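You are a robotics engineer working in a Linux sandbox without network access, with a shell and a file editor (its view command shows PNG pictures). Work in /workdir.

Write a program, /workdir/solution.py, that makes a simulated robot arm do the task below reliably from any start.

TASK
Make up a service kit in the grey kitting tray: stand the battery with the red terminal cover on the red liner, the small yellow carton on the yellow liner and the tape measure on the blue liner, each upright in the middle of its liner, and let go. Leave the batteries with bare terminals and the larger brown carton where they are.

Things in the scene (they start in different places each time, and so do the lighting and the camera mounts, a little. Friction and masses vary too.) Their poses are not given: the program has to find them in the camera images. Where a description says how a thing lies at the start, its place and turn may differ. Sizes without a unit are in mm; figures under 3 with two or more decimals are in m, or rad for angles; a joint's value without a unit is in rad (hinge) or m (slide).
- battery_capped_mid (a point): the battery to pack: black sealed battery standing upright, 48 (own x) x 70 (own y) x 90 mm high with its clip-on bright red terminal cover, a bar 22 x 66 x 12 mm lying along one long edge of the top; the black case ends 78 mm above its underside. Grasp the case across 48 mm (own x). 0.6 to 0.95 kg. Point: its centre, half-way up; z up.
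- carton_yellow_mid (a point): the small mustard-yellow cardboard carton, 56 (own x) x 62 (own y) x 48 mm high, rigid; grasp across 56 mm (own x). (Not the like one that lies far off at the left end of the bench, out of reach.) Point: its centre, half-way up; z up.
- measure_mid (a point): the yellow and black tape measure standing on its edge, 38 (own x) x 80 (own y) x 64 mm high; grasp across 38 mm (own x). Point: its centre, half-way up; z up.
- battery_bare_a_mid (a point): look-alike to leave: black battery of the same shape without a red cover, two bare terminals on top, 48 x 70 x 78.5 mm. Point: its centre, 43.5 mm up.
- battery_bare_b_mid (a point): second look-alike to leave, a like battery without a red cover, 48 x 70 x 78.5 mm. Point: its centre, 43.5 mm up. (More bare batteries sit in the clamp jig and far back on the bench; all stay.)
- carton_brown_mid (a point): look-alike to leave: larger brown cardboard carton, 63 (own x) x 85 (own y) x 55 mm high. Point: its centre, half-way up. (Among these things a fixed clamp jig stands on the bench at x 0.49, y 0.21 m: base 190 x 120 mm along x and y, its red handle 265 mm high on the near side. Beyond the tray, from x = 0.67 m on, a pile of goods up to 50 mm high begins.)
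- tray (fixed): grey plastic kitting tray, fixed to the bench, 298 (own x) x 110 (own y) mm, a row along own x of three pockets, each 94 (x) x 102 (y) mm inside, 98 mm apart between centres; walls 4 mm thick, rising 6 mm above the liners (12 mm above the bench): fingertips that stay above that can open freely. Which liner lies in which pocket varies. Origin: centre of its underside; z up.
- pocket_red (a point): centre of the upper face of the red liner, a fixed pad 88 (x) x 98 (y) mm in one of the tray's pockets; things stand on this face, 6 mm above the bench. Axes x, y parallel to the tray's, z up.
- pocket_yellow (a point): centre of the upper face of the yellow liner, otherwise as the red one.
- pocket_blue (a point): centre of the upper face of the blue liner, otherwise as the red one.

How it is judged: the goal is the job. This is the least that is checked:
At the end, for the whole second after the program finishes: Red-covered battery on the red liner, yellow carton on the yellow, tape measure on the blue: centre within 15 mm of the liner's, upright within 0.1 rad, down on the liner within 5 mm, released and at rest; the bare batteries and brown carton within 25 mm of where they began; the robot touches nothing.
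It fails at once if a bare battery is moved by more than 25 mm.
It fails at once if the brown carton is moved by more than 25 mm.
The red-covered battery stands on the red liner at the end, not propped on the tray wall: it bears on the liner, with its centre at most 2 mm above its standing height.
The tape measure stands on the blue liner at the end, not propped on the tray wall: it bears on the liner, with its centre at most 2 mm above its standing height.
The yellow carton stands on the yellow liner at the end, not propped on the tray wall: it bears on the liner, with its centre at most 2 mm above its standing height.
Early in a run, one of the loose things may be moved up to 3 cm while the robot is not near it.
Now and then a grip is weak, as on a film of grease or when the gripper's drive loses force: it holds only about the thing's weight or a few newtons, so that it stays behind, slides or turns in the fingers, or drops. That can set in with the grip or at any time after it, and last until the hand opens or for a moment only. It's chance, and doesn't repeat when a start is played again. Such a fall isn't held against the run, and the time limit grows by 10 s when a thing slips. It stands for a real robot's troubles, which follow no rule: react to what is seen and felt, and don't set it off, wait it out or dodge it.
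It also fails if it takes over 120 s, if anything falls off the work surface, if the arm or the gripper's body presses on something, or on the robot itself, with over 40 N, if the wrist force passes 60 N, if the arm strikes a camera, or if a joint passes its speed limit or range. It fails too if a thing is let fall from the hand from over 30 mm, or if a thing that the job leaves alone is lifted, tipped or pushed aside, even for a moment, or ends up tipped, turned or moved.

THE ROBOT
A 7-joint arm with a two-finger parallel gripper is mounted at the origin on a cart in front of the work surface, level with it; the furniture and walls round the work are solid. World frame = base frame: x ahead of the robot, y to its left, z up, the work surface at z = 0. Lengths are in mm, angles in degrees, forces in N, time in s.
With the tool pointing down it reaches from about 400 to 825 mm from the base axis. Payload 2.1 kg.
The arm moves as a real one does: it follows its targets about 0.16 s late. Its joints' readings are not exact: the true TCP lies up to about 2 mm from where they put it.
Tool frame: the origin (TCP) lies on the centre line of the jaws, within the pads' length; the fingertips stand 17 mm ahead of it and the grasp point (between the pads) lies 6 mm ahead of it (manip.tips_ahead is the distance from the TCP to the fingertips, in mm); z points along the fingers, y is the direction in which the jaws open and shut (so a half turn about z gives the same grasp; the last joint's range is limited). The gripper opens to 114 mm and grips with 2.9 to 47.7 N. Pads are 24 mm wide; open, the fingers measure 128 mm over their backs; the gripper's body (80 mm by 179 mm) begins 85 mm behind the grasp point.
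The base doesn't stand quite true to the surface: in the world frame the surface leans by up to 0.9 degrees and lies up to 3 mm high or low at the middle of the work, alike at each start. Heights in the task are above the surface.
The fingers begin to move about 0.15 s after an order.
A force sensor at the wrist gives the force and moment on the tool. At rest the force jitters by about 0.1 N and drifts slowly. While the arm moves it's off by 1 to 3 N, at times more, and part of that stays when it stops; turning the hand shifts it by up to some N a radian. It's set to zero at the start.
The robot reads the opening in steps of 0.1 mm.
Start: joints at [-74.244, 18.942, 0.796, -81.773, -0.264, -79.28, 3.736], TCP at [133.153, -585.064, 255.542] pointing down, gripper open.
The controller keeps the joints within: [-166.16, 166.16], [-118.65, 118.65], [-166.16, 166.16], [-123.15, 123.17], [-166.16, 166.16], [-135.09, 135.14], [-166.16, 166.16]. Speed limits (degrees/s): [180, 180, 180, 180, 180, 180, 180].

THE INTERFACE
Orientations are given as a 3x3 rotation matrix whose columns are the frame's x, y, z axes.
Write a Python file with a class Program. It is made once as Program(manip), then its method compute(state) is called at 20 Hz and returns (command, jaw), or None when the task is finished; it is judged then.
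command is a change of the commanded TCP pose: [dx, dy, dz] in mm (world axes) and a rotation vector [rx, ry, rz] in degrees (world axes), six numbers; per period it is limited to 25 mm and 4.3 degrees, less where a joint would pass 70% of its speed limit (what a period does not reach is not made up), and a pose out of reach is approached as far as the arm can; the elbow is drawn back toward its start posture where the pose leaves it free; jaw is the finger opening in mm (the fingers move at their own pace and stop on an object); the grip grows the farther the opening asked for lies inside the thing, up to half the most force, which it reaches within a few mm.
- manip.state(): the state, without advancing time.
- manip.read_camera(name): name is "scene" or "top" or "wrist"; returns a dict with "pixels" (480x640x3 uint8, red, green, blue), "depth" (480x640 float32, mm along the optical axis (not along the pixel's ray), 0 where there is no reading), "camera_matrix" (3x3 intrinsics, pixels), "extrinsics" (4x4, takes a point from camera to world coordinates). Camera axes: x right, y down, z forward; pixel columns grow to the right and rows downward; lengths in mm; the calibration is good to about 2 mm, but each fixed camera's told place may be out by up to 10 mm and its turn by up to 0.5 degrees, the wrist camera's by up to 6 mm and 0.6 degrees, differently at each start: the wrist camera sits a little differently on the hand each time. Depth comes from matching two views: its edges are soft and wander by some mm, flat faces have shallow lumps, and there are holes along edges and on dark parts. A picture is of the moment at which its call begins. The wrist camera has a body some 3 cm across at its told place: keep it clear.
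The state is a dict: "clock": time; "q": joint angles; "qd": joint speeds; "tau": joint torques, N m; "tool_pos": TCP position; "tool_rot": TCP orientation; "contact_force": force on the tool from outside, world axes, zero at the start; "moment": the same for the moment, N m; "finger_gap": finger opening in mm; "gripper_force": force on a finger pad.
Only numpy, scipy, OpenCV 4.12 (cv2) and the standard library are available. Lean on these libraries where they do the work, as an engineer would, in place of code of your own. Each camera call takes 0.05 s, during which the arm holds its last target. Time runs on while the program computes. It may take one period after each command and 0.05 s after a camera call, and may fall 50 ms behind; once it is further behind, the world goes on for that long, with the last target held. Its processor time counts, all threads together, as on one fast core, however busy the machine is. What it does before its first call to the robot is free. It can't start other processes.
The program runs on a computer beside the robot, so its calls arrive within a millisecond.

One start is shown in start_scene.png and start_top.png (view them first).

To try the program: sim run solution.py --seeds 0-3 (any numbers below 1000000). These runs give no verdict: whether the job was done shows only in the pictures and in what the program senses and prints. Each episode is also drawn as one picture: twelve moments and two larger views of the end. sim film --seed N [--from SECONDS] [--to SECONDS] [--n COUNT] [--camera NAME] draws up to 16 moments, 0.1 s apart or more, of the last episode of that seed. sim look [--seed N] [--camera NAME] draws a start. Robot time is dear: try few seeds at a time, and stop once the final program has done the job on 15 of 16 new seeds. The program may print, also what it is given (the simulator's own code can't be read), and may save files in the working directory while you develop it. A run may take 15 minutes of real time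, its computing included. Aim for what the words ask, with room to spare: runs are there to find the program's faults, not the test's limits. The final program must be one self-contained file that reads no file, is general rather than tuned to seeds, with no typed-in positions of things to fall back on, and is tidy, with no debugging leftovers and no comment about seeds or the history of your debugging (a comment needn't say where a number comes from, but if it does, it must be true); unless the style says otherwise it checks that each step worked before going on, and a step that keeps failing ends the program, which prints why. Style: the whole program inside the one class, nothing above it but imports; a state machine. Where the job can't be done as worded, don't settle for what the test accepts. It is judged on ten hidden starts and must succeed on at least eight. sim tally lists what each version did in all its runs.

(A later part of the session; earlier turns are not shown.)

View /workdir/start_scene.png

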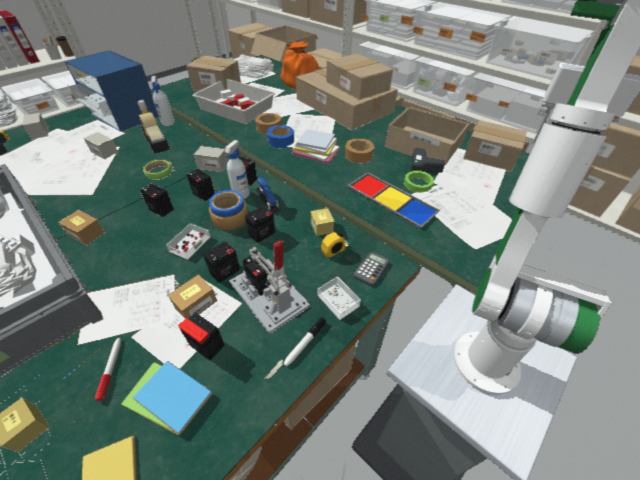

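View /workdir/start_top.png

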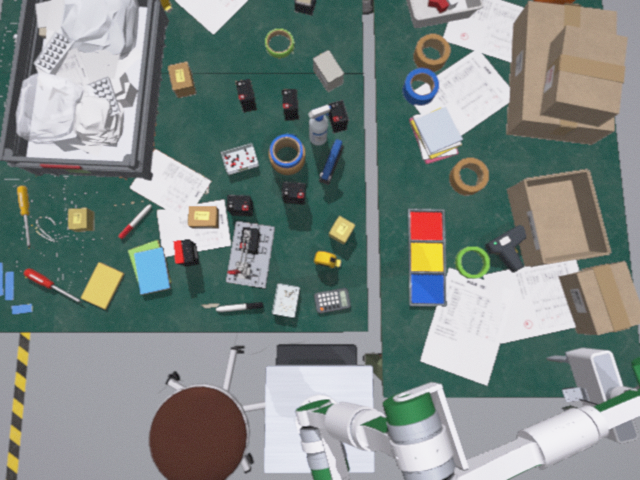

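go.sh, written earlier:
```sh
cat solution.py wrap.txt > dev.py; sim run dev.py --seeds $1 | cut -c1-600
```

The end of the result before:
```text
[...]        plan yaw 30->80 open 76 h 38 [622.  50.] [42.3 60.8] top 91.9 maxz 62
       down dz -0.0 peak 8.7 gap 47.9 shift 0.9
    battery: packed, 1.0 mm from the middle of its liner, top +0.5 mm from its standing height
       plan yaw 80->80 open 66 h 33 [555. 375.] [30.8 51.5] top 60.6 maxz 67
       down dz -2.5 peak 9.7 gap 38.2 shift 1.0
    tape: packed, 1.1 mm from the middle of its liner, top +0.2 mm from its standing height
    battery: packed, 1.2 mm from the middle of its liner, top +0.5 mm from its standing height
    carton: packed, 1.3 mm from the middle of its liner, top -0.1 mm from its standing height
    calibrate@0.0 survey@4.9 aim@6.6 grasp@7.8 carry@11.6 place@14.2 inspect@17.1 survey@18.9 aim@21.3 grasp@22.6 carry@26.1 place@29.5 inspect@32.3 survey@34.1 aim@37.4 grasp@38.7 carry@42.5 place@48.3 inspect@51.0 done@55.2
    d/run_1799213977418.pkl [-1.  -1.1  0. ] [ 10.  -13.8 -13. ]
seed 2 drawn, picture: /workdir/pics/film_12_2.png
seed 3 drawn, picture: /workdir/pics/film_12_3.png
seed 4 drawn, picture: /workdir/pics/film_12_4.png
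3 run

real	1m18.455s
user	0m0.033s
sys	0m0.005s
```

```bash
cd /workdir; sim film --seed 2 --from 14.6 --to 16.2 --n 12 --camera wrist; sim film --seed 2 --from 14.6 --to 16.2 --n 12 --camera scene; ls pics
```

View /workdir/pics/film_12_2.png

```text
picture: /workdir/pics/part_0_2.png
picture: /workdir/pics/part_1_2.png
film_12_2.png
film_12_3.png
film_12_4.png
film_9_2.png
film_9_3.png
film_9_4.png
part_0_2.png
part_1_2.png
```

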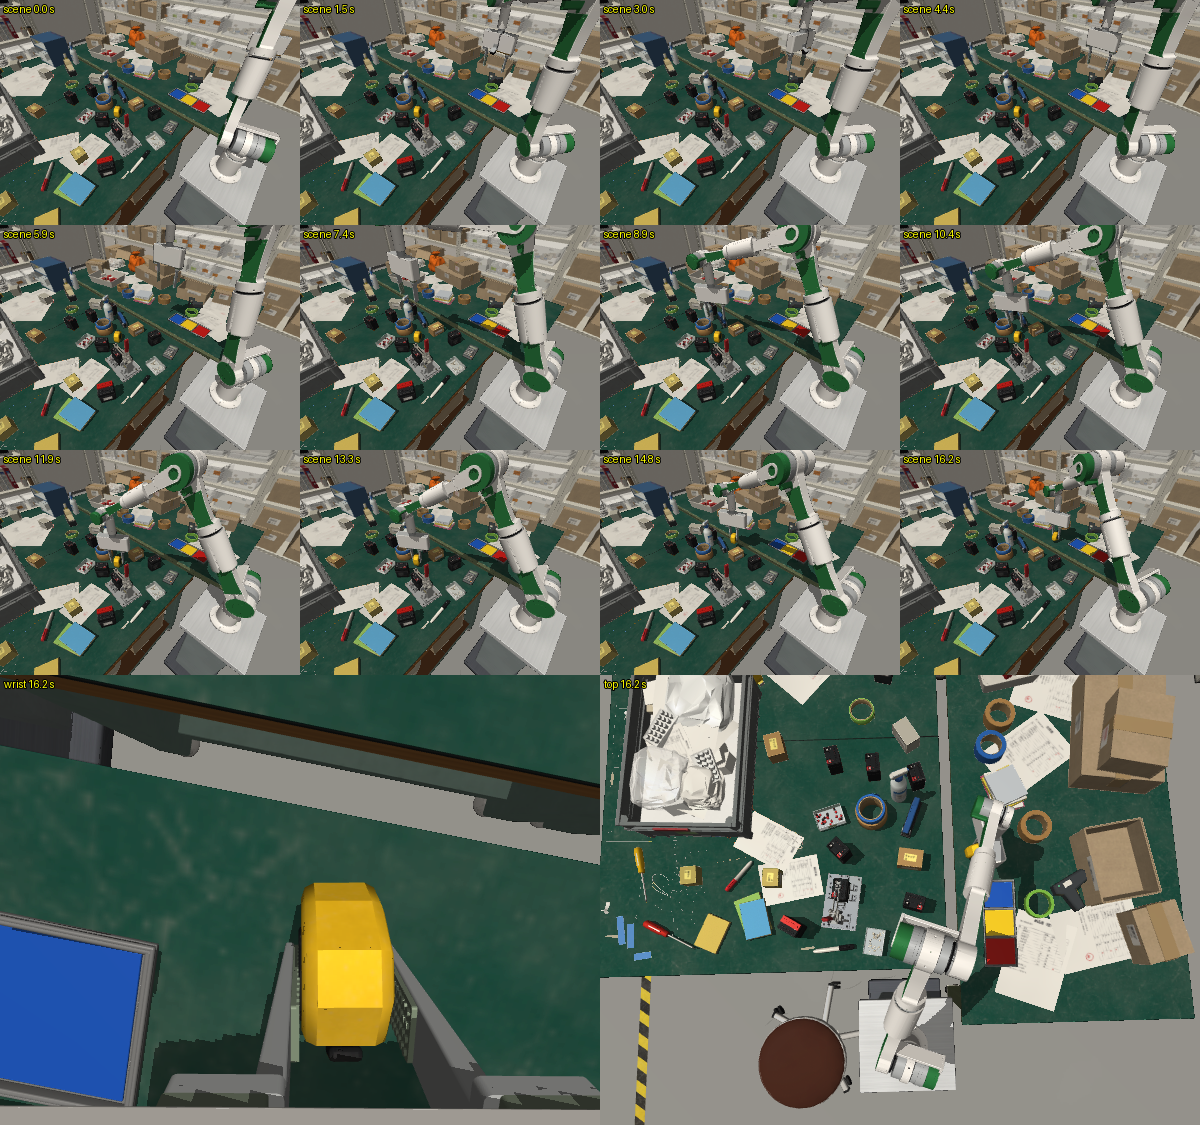

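View /workdir/pics/part_0_2.png

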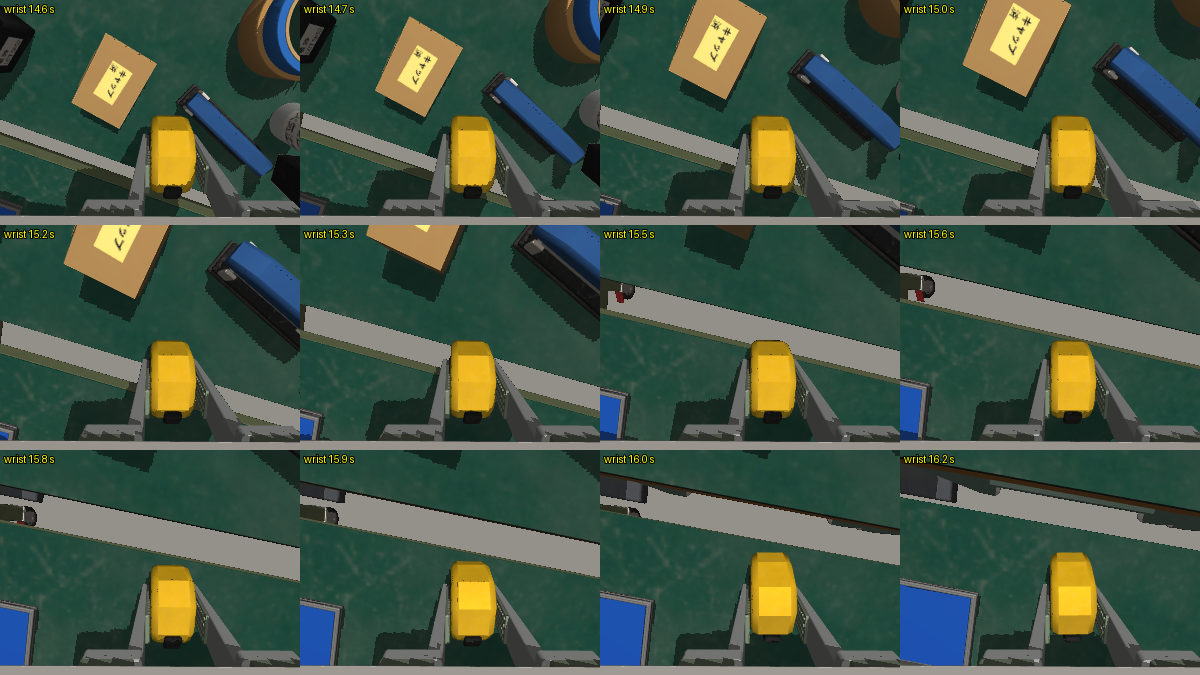

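```bash
cd /workdir; rm d/run_*; python3 - <<'E'
s=open('wrap.txt').read()
s=s.replace("s.snaps.append((s.now['clock'],s.state,s.name,r))","_pk.dump((s.now['clock'],s.state,s.name,r,s.hand_eye),open('%s/s%05.1f_%s_%s_%s.pkl'%(s.dir,s.now['clock'],c,s.state,s.name),'wb'))")
s=s.replace("        _P.__init__(s, m)","        s.dir='d/r%d'%(_t.time()*1e4%1e9); __import__('os').mkdir(s.dir); print(s.dir); s.fl=open(s.dir+'/log.txt','w',buffering=1)\n        _P.__init__(s, m)")
s=s.replace("s.routes.append((s.name,r,s.chart(without=s.found),s.plan))","_pk.dump((s.name,r,s.chart(without=s.found),s.plan),open('%s/route%05.1f.pkl'%(s.dir,s.now['clock']),'wb'))")
s=s.replace("        if r is None or","        print('%.2f'%st['clock'],s.state,s.position.round(1),'%.0f'%s.yaw,st['tool_pos'].round(1),'F',st['contact_force'].round(1),'M',st['moment'].round(2),'g %.1f %.1f'%(st['finger_gap'],st['gripper_force']),'sh %.1f %.1f'%((s.hold.shift,s.hold.sag) if s.hold else (0,0)),'q7 %.1f %.0f'%(st['q'][6],st['qd'][6]),file=s.fl)\n        if r is None or")
s=s[:s.index("            f='d/run")]+"            print(s.hand_eye[:3,3].round(1),(s.bench*[1000,1000,1]).round(1))\n        return r\n"
s=s.replace("_P = Program","_P = Program\nnp.set_printoptions(suppress=True,linewidth=200)")
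open('wrap.txt','w').write(s)
E
sh go.sh 2; awk '$1>12.5 && $1<18' d/r*/log.txt
```

```text
seed 2: ran (69.31 s, 1.21 s of it while the program computed)
  peaks (forces smoothed over 0.04 s; joint_speed as a share of its limit): {'wrist_N': 11.95, 'joint_speed': 0.45}
  printed:
    d/r140228848
       plan yaw 121->89 open 66 h 33 [665.  97.] [29.9 53.2] top 60.7 maxz 123
       down dz -2.8 peak 5.9 gap 38.2 shift 1.0
    tape: packed, 1.2 mm from the middle of its liner, top +0.3 mm from its standing height
       plan yaw 59->89 open 76 h 38 [404. 376.] [41.1 60.7] top 91.9 maxz 145
       down dz 0.1 peak 9.8 gap 48.1 shift 1.0
    battery: packed, 0.2 mm from the middle of its liner, top +0.7 mm from its standing height
       plan yaw 177->89 open 84 h 32 [574. 449.] [50.2 56.8] top 49.3 maxz 128
       down dz -2.4 peak 13.6 gap 55.4 shift 1.0
    carton: packed, 1.2 mm from the middle of its liner, top -0.1 mm from its standing height
    battery: packed, 0.4 mm from the middle of its liner, top +0.5 mm from its standing height
    tape: packed, 1.1 mm from the middle of its liner, top +0.3 mm from its standing height
    calibrate@0.0 survey@4.7 aim@7.1 grasp@8.4 carry@12.9 place@17.2 inspect@20.8 survey@22.6 aim@26.2 grasp@27.4 carry@31.8 place@38.9 inspect@41.7 survey@43.5 aim@47.2 grasp@49.2 carry@54.0 place@60.4 inspect@63.7 done@68.0
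    [ 4.8 -2.3  0. ] [  9.9 -13.9  -9. ]
seed 2 drawn, picture: /workdir/pics/film_13_2.png
1 run
12.53 grasp [664.7  97.1  28.8] 121 [664.3  97.   28.1] F [-2.   0.4 -0.1] M [ 0.02 -0.01  0.02] g 66.0 0.0 sh 0.0 0.0 q7 -107.1 -1
12.58 grasp [664.7  97.1  28.8] 121 [664.2  97.   28.1] F [-2.1  0.4 -0. ] M [ 0.02 -0.01  0.03] g 63.0 0.0 sh 0.0 0.0 q7 -107.1 -0
12.63 grasp [664.7  97.1  28.8] 121 [664.1  96.9  28.1] F [-2.   0.2  0.1] M [ 0.02 -0.    0.02] g 57.7 0.0 sh 0.0 0.0 q7 -107.2 -0
12.68 grasp [664.7  97.1  28.8] 121 [664.   96.9  28.1] F [-2.2  0.5  0.2] M [ 0.03 -0.01  0.02] g 51.3 0.0 sh 0.0 0.0 q7 -107.2 -0
12.73 grasp [664.7  97.1  28.8] 121 [664.   96.9  28.2] F [-2.   0.4  0. ] M [0.03 0.   0.03] g 44.8 0.0 sh 0.0 0.0 q7 -107.2 -0
12.78 grasp [664.7  97.1  28.8] 121 [663.7  96.8  28.2] F [-2.9  0.3  0. ] M [ 0.04 -0.17  0.04] g 38.2 14.2 sh 0.0 0.0 q7 -107.3 5
12.83 grasp [664.7  97.1  28.8] 121 [663.6  96.8  28.2] F [-2.1  0.7  0.2] M [ 0.01 -0.02  0.02] g 38.2 23.8 sh 0.0 0.0 q7 -107.2 -1
12.88 carry [664.7  97.1  30.1] 121 [663.6  96.8  28.2] F [-2.1  0.5 -0.3] M [ 0.02 -0.02  0.02] g 38.2 23.8 sh 0.0 0.0 q7 -107.3 -1
12.98 carry [664.7  97.1  32.6] 121 [663.6  96.8  28.2] F [-2.2  0.3 -1.3] M [ 0.   -0.02  0.02] g 38.2 23.8 sh 0.0 0.0 q7 -107.3 -0
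13.03 carry [664.7  97.1  36.3] 121 [663.7  96.8  28.2] F [-2.   0.3 -1.9] M [-0.    0.01  0.02] g 38.2 23.8 sh 0.0 0.0 q7 -107.3 -0
13.08 carry [664.7  97.1  41.3] 121 [663.7  97.   28.5] F [-1.8  0.5 -2.4] M [ 0.03 -0.03  0.02] g 38.2 23.8 sh 1.0 0.0 q7 -107.4 -1
13.18 carry [664.7  97.1  45.2] 121 [663.4  97.1  29.9] F [-1.9  0.2 -2.6] M [ 0.03 -0.01  0.03] g 38.2 23.8 sh 1.0 0.0 q7 -107.4 -1
13.23 carry [664.7  97.1  47.5] 121 [663.2  97.   31.6] F [-1.9  0.8 -2.6] M [ 0.04 -0.01  0.02] g 38.2 23.8 sh 1.0 0.0 q7 -107.4 -1
13.28 carry [662.8  97.7  47.4] 121 [663.2  97.   34.6] F [-1.9  1.5 -2.5] M [0.03 0.01 0.02] g 38.2 23.8 sh 1.0 0.0 q7 -107.5 -1
13.38 carry [659.   98.9  47.4] 121 [664.5  97.   42. ] F [-1.9  0.2 -2.1] M [ 0.03 -0.01  0.02] g 38.2 23.8 sh 1.0 0.0 q7 -107.5 -0
13.43 carry [653.2 100.4  47.3] 120 [664.8  97.1  44.4] F [-1.8  0.7 -2. ] M [ 0.02 -0.06  0.02] g 38.2 23.8 sh 1.0 0.0 q7 -107.5 -0
13.48 carry [645.3 101.6  47.2] 120 [664.2  97.3  46.2] F [-2.1  0.3 -1.7] M [0.   0.02 0.03] g 38.2 23.8 sh 1.0 0.0 q7 -107.5 3
13.58 carry [635.3 102.1  47.1] 119 [659.7  99.2  48.4] F [-2.6 -0.  -2.3] M [0.05 0.01 0.02] g 38.2 23.8 sh 1.0 0.0 q7 -107.1 5
13.63 carry [625.2 101.9  50.7] 118 [656.1 100.3  48.2] F [-1.9 -0.  -1.7] M [0.03 0.01 0.01] g 38.2 23.8 sh 1.0 0.0 q7 -106.8 8
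13.68 carry [616.1 100.9  56.3] 118 [651.3 101.1  47.9] F [-0.3  0.1 -2.1] M [ 0.03 -0.14  0.03] g 38.2 23.8 sh 1.0 0.0 q7 -106.3 10
13.78 carry [606.   98.9  60.6] 117 [634.7 102.1  49.4] F [-2.4 -0.  -1.7] M [0.04 0.   0.02] g 38.2 23.8 sh 1.0 0.0 q7 -105.3 9
13.83 carry [594.4  95.8  61.2] 116 [627.8 102.5  50.9] F [-2.3  0.2 -2.3] M [0.06 0.01 0.02] g 38.2 23.8 sh 1.0 0.0 q7 -104.8 9
13.88 carry [582.9  92.3  61.1] 116 [622.9 102.6  53.6] F [-2.6  1.3 -2.4] M [0.05 0.   0.03] g 38.2 23.8 sh 1.0 0.0 q7 -104.4 8
13.98 carry [574.6  89.3  54.5] 115 [605.7  99.5  60. ] F [-1.8  1.  -0.9] M [ 0.01 -0.01  0.02] g 38.2 23.8 sh 1.0 0.0 q7 -103.7 6
14.03 carry [564.   83.8  54.5] 115 [598.3  97.8  61. ] F [-2.1  0.2 -1.8] M [0.05 0.01 0.01] g 38.2 23.8 sh 1.0 0.0 q7 -103.2 9
14.08 carry [556.5  77.6  50.1] 114 [592.6  95.9  61. ] F [-1.3  0.5 -1.3] M [0.03 0.01 0.03] g 38.2 23.8 sh 1.0 0.0 q7 -102.9 6
14.18 carry [550.6  70.5  48.6] 114 [574.5  89.7  57.9] F [-2.4  0.7 -1.2] M [0.02 0.01 0.01] g 38.2 23.8 sh 1.0 0.0 q7 -102.7 4
14.23 carry [547.7  65.3  58.9] 113 [567.7  86.5  56. ] F [-2.9  1.1 -2.3] M [0.04 0.01 0.02] g 38.2 23.8 sh 1.0 0.0 q7 -102.2 12
14.28 carry [546.   61.2  70.1] 113 [563.5  83.3  54.1] F [-2.1  1.2 -2.5] M [ 0.05 -0.01  0.02] g 38.2 23.8 sh 1.0 0.0 q7 -102.2 -3
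14.38 carry [544.9  56.9  81.2] 113 [551.1  74.2  55.7] F [-4.1 -0.4 -2.5] M [-0.07  0.35  0.02] g 38.2 23.8 sh 1.0 0.0 q7 -102.5 -1
14.43 carry [544.2  52.5  92.4] 112 [549.2  70.   58.7] F [-2.1  0.1 -3.5] M [ 0.05 -0.    0.02] g 38.2 23.8 sh 1.0 0.0 q7 -102.5 -10
14.48 carry [544.2  44.7 100.3] 112 [548.4  65.4  64.9] F [-2.8 -0.5 -2. ] M [-0.05 -0.02  0.01] g 38.2 23.8 sh 1.0 0.0 q7 -102.8 -4
14.58 carry [546.1  33.1 102.2] 111 [544.7  57.4  80.5] F [-3.1  1.6 -1.4] M [-0.02 -0.01  0.03] g 38.2 23.8 sh 1.0 0.0 q7 -103.2 -3
14.63 carry [549.   21.5 102.5] 110 [542.2  54.   86.8] F [-4.2  1.6 -1.1] M [0.05 0.16 0.02] g 38.2 23.8 sh 1.0 0.0 q7 -103.4 -3
14.68 carry [551.3   9.7 102.7] 110 [542.6  50.3  92.5] F [-2.3  1.  -1. ] M [-0.01  0.02  0.01] g 38.2 23.8 sh 1.0 0.0 q7 -103.5 -8
14.78 carry [552.3  -2.3 102.5] 109 [547.3  34.9  99.6] F [-2.7  0.7 -0.7] M [-0.05 -0.03  0.01] g 38.2 23.8 sh 1.0 0.0 q7 -104.8 -4
14.83 carry [552.5 -13.2 104.3] 108 [550.   25.2 101.3] F [-1.3  0.7 -2.5] M [-0.05 -0.18  0.02] g 38.2 23.8 sh 1.0 0.0 q7 -105.1 -6
14.88 carry [552.5 -17.8 115.4] 108 [550.7  16.6 103.2] F [-2.4  1.7 -1.9] M [0.11 0.01 0.02] g 38.2 23.8 sh 1.0 0.0 q7 -105.6 -9
14.98 carry [552.5 -25.9 122.6] 108 [552.4  -1.8 104.6] F [-3.5  0.4 -2. ] M [0.03 0.   0.02] g 38.2 23.8 sh 1.0 0.0 q7 -106.5 -8
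15.03 carry [552.5 -37.9 122.7] 107 [552.4 -10.5 106.3] F [-2.4 -1.3 -2. ] M [-0.08 -0.03  0.02] g 38.2 23.8 sh 1.0 0.0 q7 -106.8 -6
15.08 carry [552.5 -48.8 120.9] 106 [550.9 -16.2 109.5] F [-2.8 -0.1 -2.1] M [-0.09  0.01  0.02] g 38.2 23.8 sh 1.0 0.0 q7 -106.9 -1
15.18 carry [552.5 -54.5 110.4] 106 [552.1 -25.4 117.3] F [-2.5  3.6 -1.8] M [ 0.18 -0.02  0.02] g 38.2 23.8 sh 1.0 0.0 q7 -107.7 -12
15.23 carry [552.5 -61.4 102. ] 105 [554.3 -32.2 119.3] F [-2.2  1.6 -1. ] M [ 0.08 -0.02  0.02] g 38.2 23.8 sh 1.0 0.0 q7 -108.2 -10
15.28 carry [552.4 -70.8  96.3] 105 [554.5 -39.5 119.6] F [-2.8  1.5  0.5] M [ 0.03 -0.    0.03] g 38.2 23.8 sh 1.0 0.0 q7 -108.6 -7
15.38 carry [552.3 -77.   86.1] 104 [554.5 -54.4 112.5] F [-2.9  1.6 -1.5] M [ 0.07 -0.    0.02] g 38.2 23.8 sh 1.0 0.0 q7 -109.2 -5
15.43 carry [552.1 -83.3  75.9] 104 [556.  -61.  108.2] F [-1.7  0.2 -1. ] M [-0.06 -0.08  0.01] g 38.2 23.8 sh 1.0 0.0 q7 -109.4 -5
15.48 carry [551.9 -87.8  64.8] 104 [556.1 -65.6 102.7] F [-2.7  0.4 -0.2] M [ 0.05 -0.01  0.02] g 38.2 23.8 sh 1.0 0.0 q7 -109.7 -7
15.58 carry [551.5 -92.2  53.6] 103 [554.4 -76.   87.1] F [-2.2  1.3 -2.6] M [ 0.05 -0.    0.02] g 38.2 23.8 sh 1.0 0.0 q7 -110.4 -6
15.63 carry [ 550.2 -103.2   50.8] 103 [552.6 -81.4  80.5] F [-2.5 -0.1 -0.9] M [-0.12  0.02  0.02] g 38.2 23.8 sh 1.0 0.0 q7 -110.6 -5
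15.68 carry [ 548.8 -115.1   50.9] 102 [551.5 -84.9  72.7] F [-1.8  1.7 -0.4] M [0.02 0.01 0.03] g 38.2 23.8 sh 1.0 0.0 q7 -110.8 -6
15.78 carry [ 547.9 -127.1   51.1] 101 [550.7 -92.8  58. ] F [-2.1  1.8 -1.8] M [ 0.06 -0.01  0.02] g 38.2 23.8 sh 1.0 0.0 q7 -111.5 -6
15.83 carry [ 547.6 -139.1   51.1] 101 [550.6 -98.   54.4] F [-2.1  2.2 -1.8] M [ 0.13 -0.03  0.02] g 38.2 23.8 sh 1.0 0.0 q7 -111.8 -8
15.88 carry [ 547.5 -151.1   51.3] 100 [ 550.3 -105.4   52.4] F [-1.6  2.4 -1.2] M [ 0.13 -0.03  0.02] g 38.2 23.8 sh 1.0 0.0 q7 -112.3 -11
15.98 carry [ 547.5 -163.    51.7] 99 [ 546.8 -126.3   50.1] F [-1.6 -0.1 -2.4] M [0.03 0.01 0.02] g 38.2 23.8 sh 1.0 0.0 q7 -113.3 -7
16.03 carry [ 547.5 -174.4   54.2] 98 [ 545.  -136.8   50.2] F [-2.1 -1.9 -1.6] M [-0.18  0.04  0.02] g 38.2 23.8 sh 1.0 0.0 q7 -113.4 -1
16.08 carry [ 547.5 -186.4   54.3] 98 [ 544.4 -144.1   50.4] F [-3.4  2.4 -1.4] M [ 0.11  0.12 -0.01] g 38.2 23.8 sh 1.0 0.0 q7 -113.6 -11
16.18 carry [ 547.5 -198.2   55.1] 97 [ 546.9 -161.7   51.9] F [-2.8  1.4 -2.2] M [ 0.04 -0.    0.02] g 38.2 23.8 sh 1.0 0.0 q7 -114.6 -7
16.23 carry [ 547.4 -208.4   60.6] 96 [ 548.  -171.1   52.9] F [-0.2 -0.2 -1.2] M [ 0.01 -0.1   0.02] g 38.2 23.8 sh 1.0 0.0 q7 -115.0 -8
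16.28 carry [ 546.5 -220.4   60.8] 96 [ 547.5 -179.6   53.7] F [-1.3  1.4 -1.5] M [ 0.07 -0.02  0.02] g 38.2 23.8 sh 1.0 0.0 q7 -115.4 -8
16.38 carry [ 543.9 -232.    60.9] 95 [ 547.  -197.7   56.7] F [-2.  -0.5 -0.8] M [-0.03  0.01  0.03] g 38.2 23.8 sh 1.0 0.0 q7 -116.1 -3
16.43 carry [ 538.6 -242.8   61. ] 94 [ 547.4 -205.7   58.7] F [-1.9  0.9 -1.6] M [ 0.01 -0.03  0.02] g 38.2 23.8 sh 1.0 0.0 q7 -116.3 -7
16.48 carry [ 531.5 -252.5   61.1] 94 [ 547.4 -212.6   59.7] F [-1.7  0.3 -1.8] M [ 0.05 -0.04  0.01] g 38.2 23.8 sh 1.0 0.0 q7 -116.7 -8
16.58 carry [ 523.8 -261.6   61.1] 93 [ 544.  -229.3   60.4] F [-1.4 -0.5 -2.1] M [-0.09 -0.02  0.02] g 38.2 23.8 sh 1.0 0.0 q7 -117.8 -13
16.63 carry [ 516.2 -270.9   61.2] 92 [ 540.2 -238.2   60.6] F [-2.3  1.8 -2.3] M [ 0.04 -0.08  0.01] g 38.2 23.8 sh 1.0 0.0 q7 -118.1 -5
16.68 carry [ 509.2 -280.7   61.2] 92 [ 535.6 -246.4   60.9] F [-3.3  1.5 -2.4] M [ 0.06 -0.    0.01] g 38.2 23.8 sh 1.0 0.0 q7 -118.5 -9
16.78 carry [ 503.6 -291.3   61.2] 91 [ 525.3 -262.1   60.2] F [-3.5  0.2 -2.7] M [0.02 0.   0.01] g 38.2 23.8 sh 1.0 0.0 q7 -119.5 -2
16.83 carry [ 499.8 -302.6   61.3] 90 [ 519.6 -268.6   60. ] F [-2.   0.9 -1.5] M [0.01 0.01 0.01] g 38.2 23.8 sh 1.0 0.0 q7 -119.6 -4
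16.88 carry [ 498.2 -312.4   61.6] 90 [ 514.9 -274.5   60. ] F [-2.2  0.6 -1.1] M [ 0.05 -0.01  0.02] g 38.2 23.8 sh 1.0 0.0 q7 -120.0 -13
16.98 carry [ 497.7 -319.9   62.5] 89 [ 505.1 -289.    60.2] F [-2.4  0.3 -3.5] M [-0.04  0.06  0.02] g 38.2 23.8 sh 1.0 0.0 q7 -121.1 -8
17.03 carry [ 498.3 -325.2   62.5] 89 [ 500.5 -297.5   60.6] F [-0.3  0.3 -2.7] M [ 0.02 -0.    0.02] g 38.2 23.8 sh 1.0 0.0 q7 -121.4 -4
17.08 carry [ 498.6 -326.9   62.6] 89 [ 497.2 -305.    61.5] F [-2.8  3.5 -1.6] M [0.09 0.13 0.02] g 38.2 23.8 sh 1.0 0.0 q7 -121.6 -0
17.18 place [ 498.6 -326.9   61.6] 89 [ 497.6 -319.1   62.9] F [-3.8 -0.3 -2. ] M [-0.05  0.05  0.02] g 38.2 23.8 sh 1.0 0.0 q7 -121.8 -1
17.23 place [ 498.6 -326.9   59.6] 89 [ 498.7 -323.9   63.3] F [-0.8  1.1 -1.9] M [-0.08 -0.09  0.01] g 38.2 23.8 sh 1.0 0.0 q7 -121.9 -2
17.28 place [ 498.6 -326.9   56.6] 89 [ 498.1 -326.    63.3] F [-2.   1.  -1.3] M [-0.02  0.03  0.  ] g 38.2 23.8 sh 1.0 0.0 q7 -121.9 -0
17.38 place [ 498.6 -326.9   53.4] 89 [ 498.1 -327.2   61.5] F [-2.2  1.7 -1.9] M [ 0.02 -0.02  0.01] g 38.2 23.8 sh 1.0 0.0 q7 -121.9 0
17.43 place [ 498.6 -326.9   51.5] 89 [ 498.2 -326.9   60.3] F [-2.   1.2 -2.1] M [ 0.04 -0.    0.01] g 38.2 23.8 sh 1.0 0.0 q7 -121.9 0
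17.48 place [ 498.6 -326.9   51.5] 89 [ 498.6 -326.8   58.9] F [-1.8  1.2 -2.3] M [0.04 0.   0.02] g 38.2 23.8 sh 1.0 0.0 q7 -121.9 1
17.58 place [ 498.6 -326.9   51.5] 89 [ 500.7 -327.5   55.5] F [-1.3  1.2 -1.7] M [ 0.04 -0.02  0.02] g 38.2 23.8 sh 1.0 0.0 q7 -121.9 1
17.63 place [ 498.6 -326.9   51.5] 89 [ 501.5 -328.    54.2] F [-1.2  0.3 -1.7] M [-0.03 -0.1   0.02] g 38.2 23.8 sh 1.0 0.0 q7 -121.8 -0
17.68 place [ 498.6 -326.9   51.5] 89 [ 500.8 -327.5   53.3] F [-2.2  1.1 -2.4] M [ 0.04 -0.01  0.  ] g 38.2 23.8 sh 1.0 0.0 q7 -121.8 1
17.73 place [ 498.6 -326.9   51.5] 89 [ 500.2 -327.2   52.6] F [-2.1  1.  -2.2] M [ 0.03 -0.01  0.03] g 38.2 23.8 sh 1.0 0.0 q7 -121.7 1
17.78 place [ 498.6 -326.9   51.5] 89 [ 499.9 -327.2   52.2] F [-2.2  1.2 -2. ] M [ 0.02 -0.01  0.02] g 38.2 23.8 sh 1.0 0.0 q7 -121.7 1
17.83 place [ 498.6 -326.9   51.5] 89 [ 499.8 -327.3   51.7] F [-1.8  1.4 -1.9] M [ 0.03 -0.01  0.01] g 38.2 23.8 sh 1.0 0.0 q7 -121.6 1
17.88 place [ 498.6 -326.9   51.5] 89 [ 499.6 -327.2   51.4] F [-1.9  1.1 -2. ] M [ 0.03 -0.02  0.01] g 38.2 23.8 sh 1.0 0.0 q7 -121.6 1
17.93 place [ 498.6 -326.9   51.5] 89 [ 499.2 -327.1   50.9] F [-1.9  0.9 -1.8] M [ 0.02 -0.04  0.01] g 38.2 23.8 sh 1.0 0.0 q7 -121.5 1
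17.98 place [ 498.6 -326.9   51.5] 89 [ 498.6 -326.9   50.4] F [-2.1  1.4 -1.7] M [ 0.03 -0.01  0.01] g 38.2 23.8 sh 1.0 0.0 q7 -121.5 1
```

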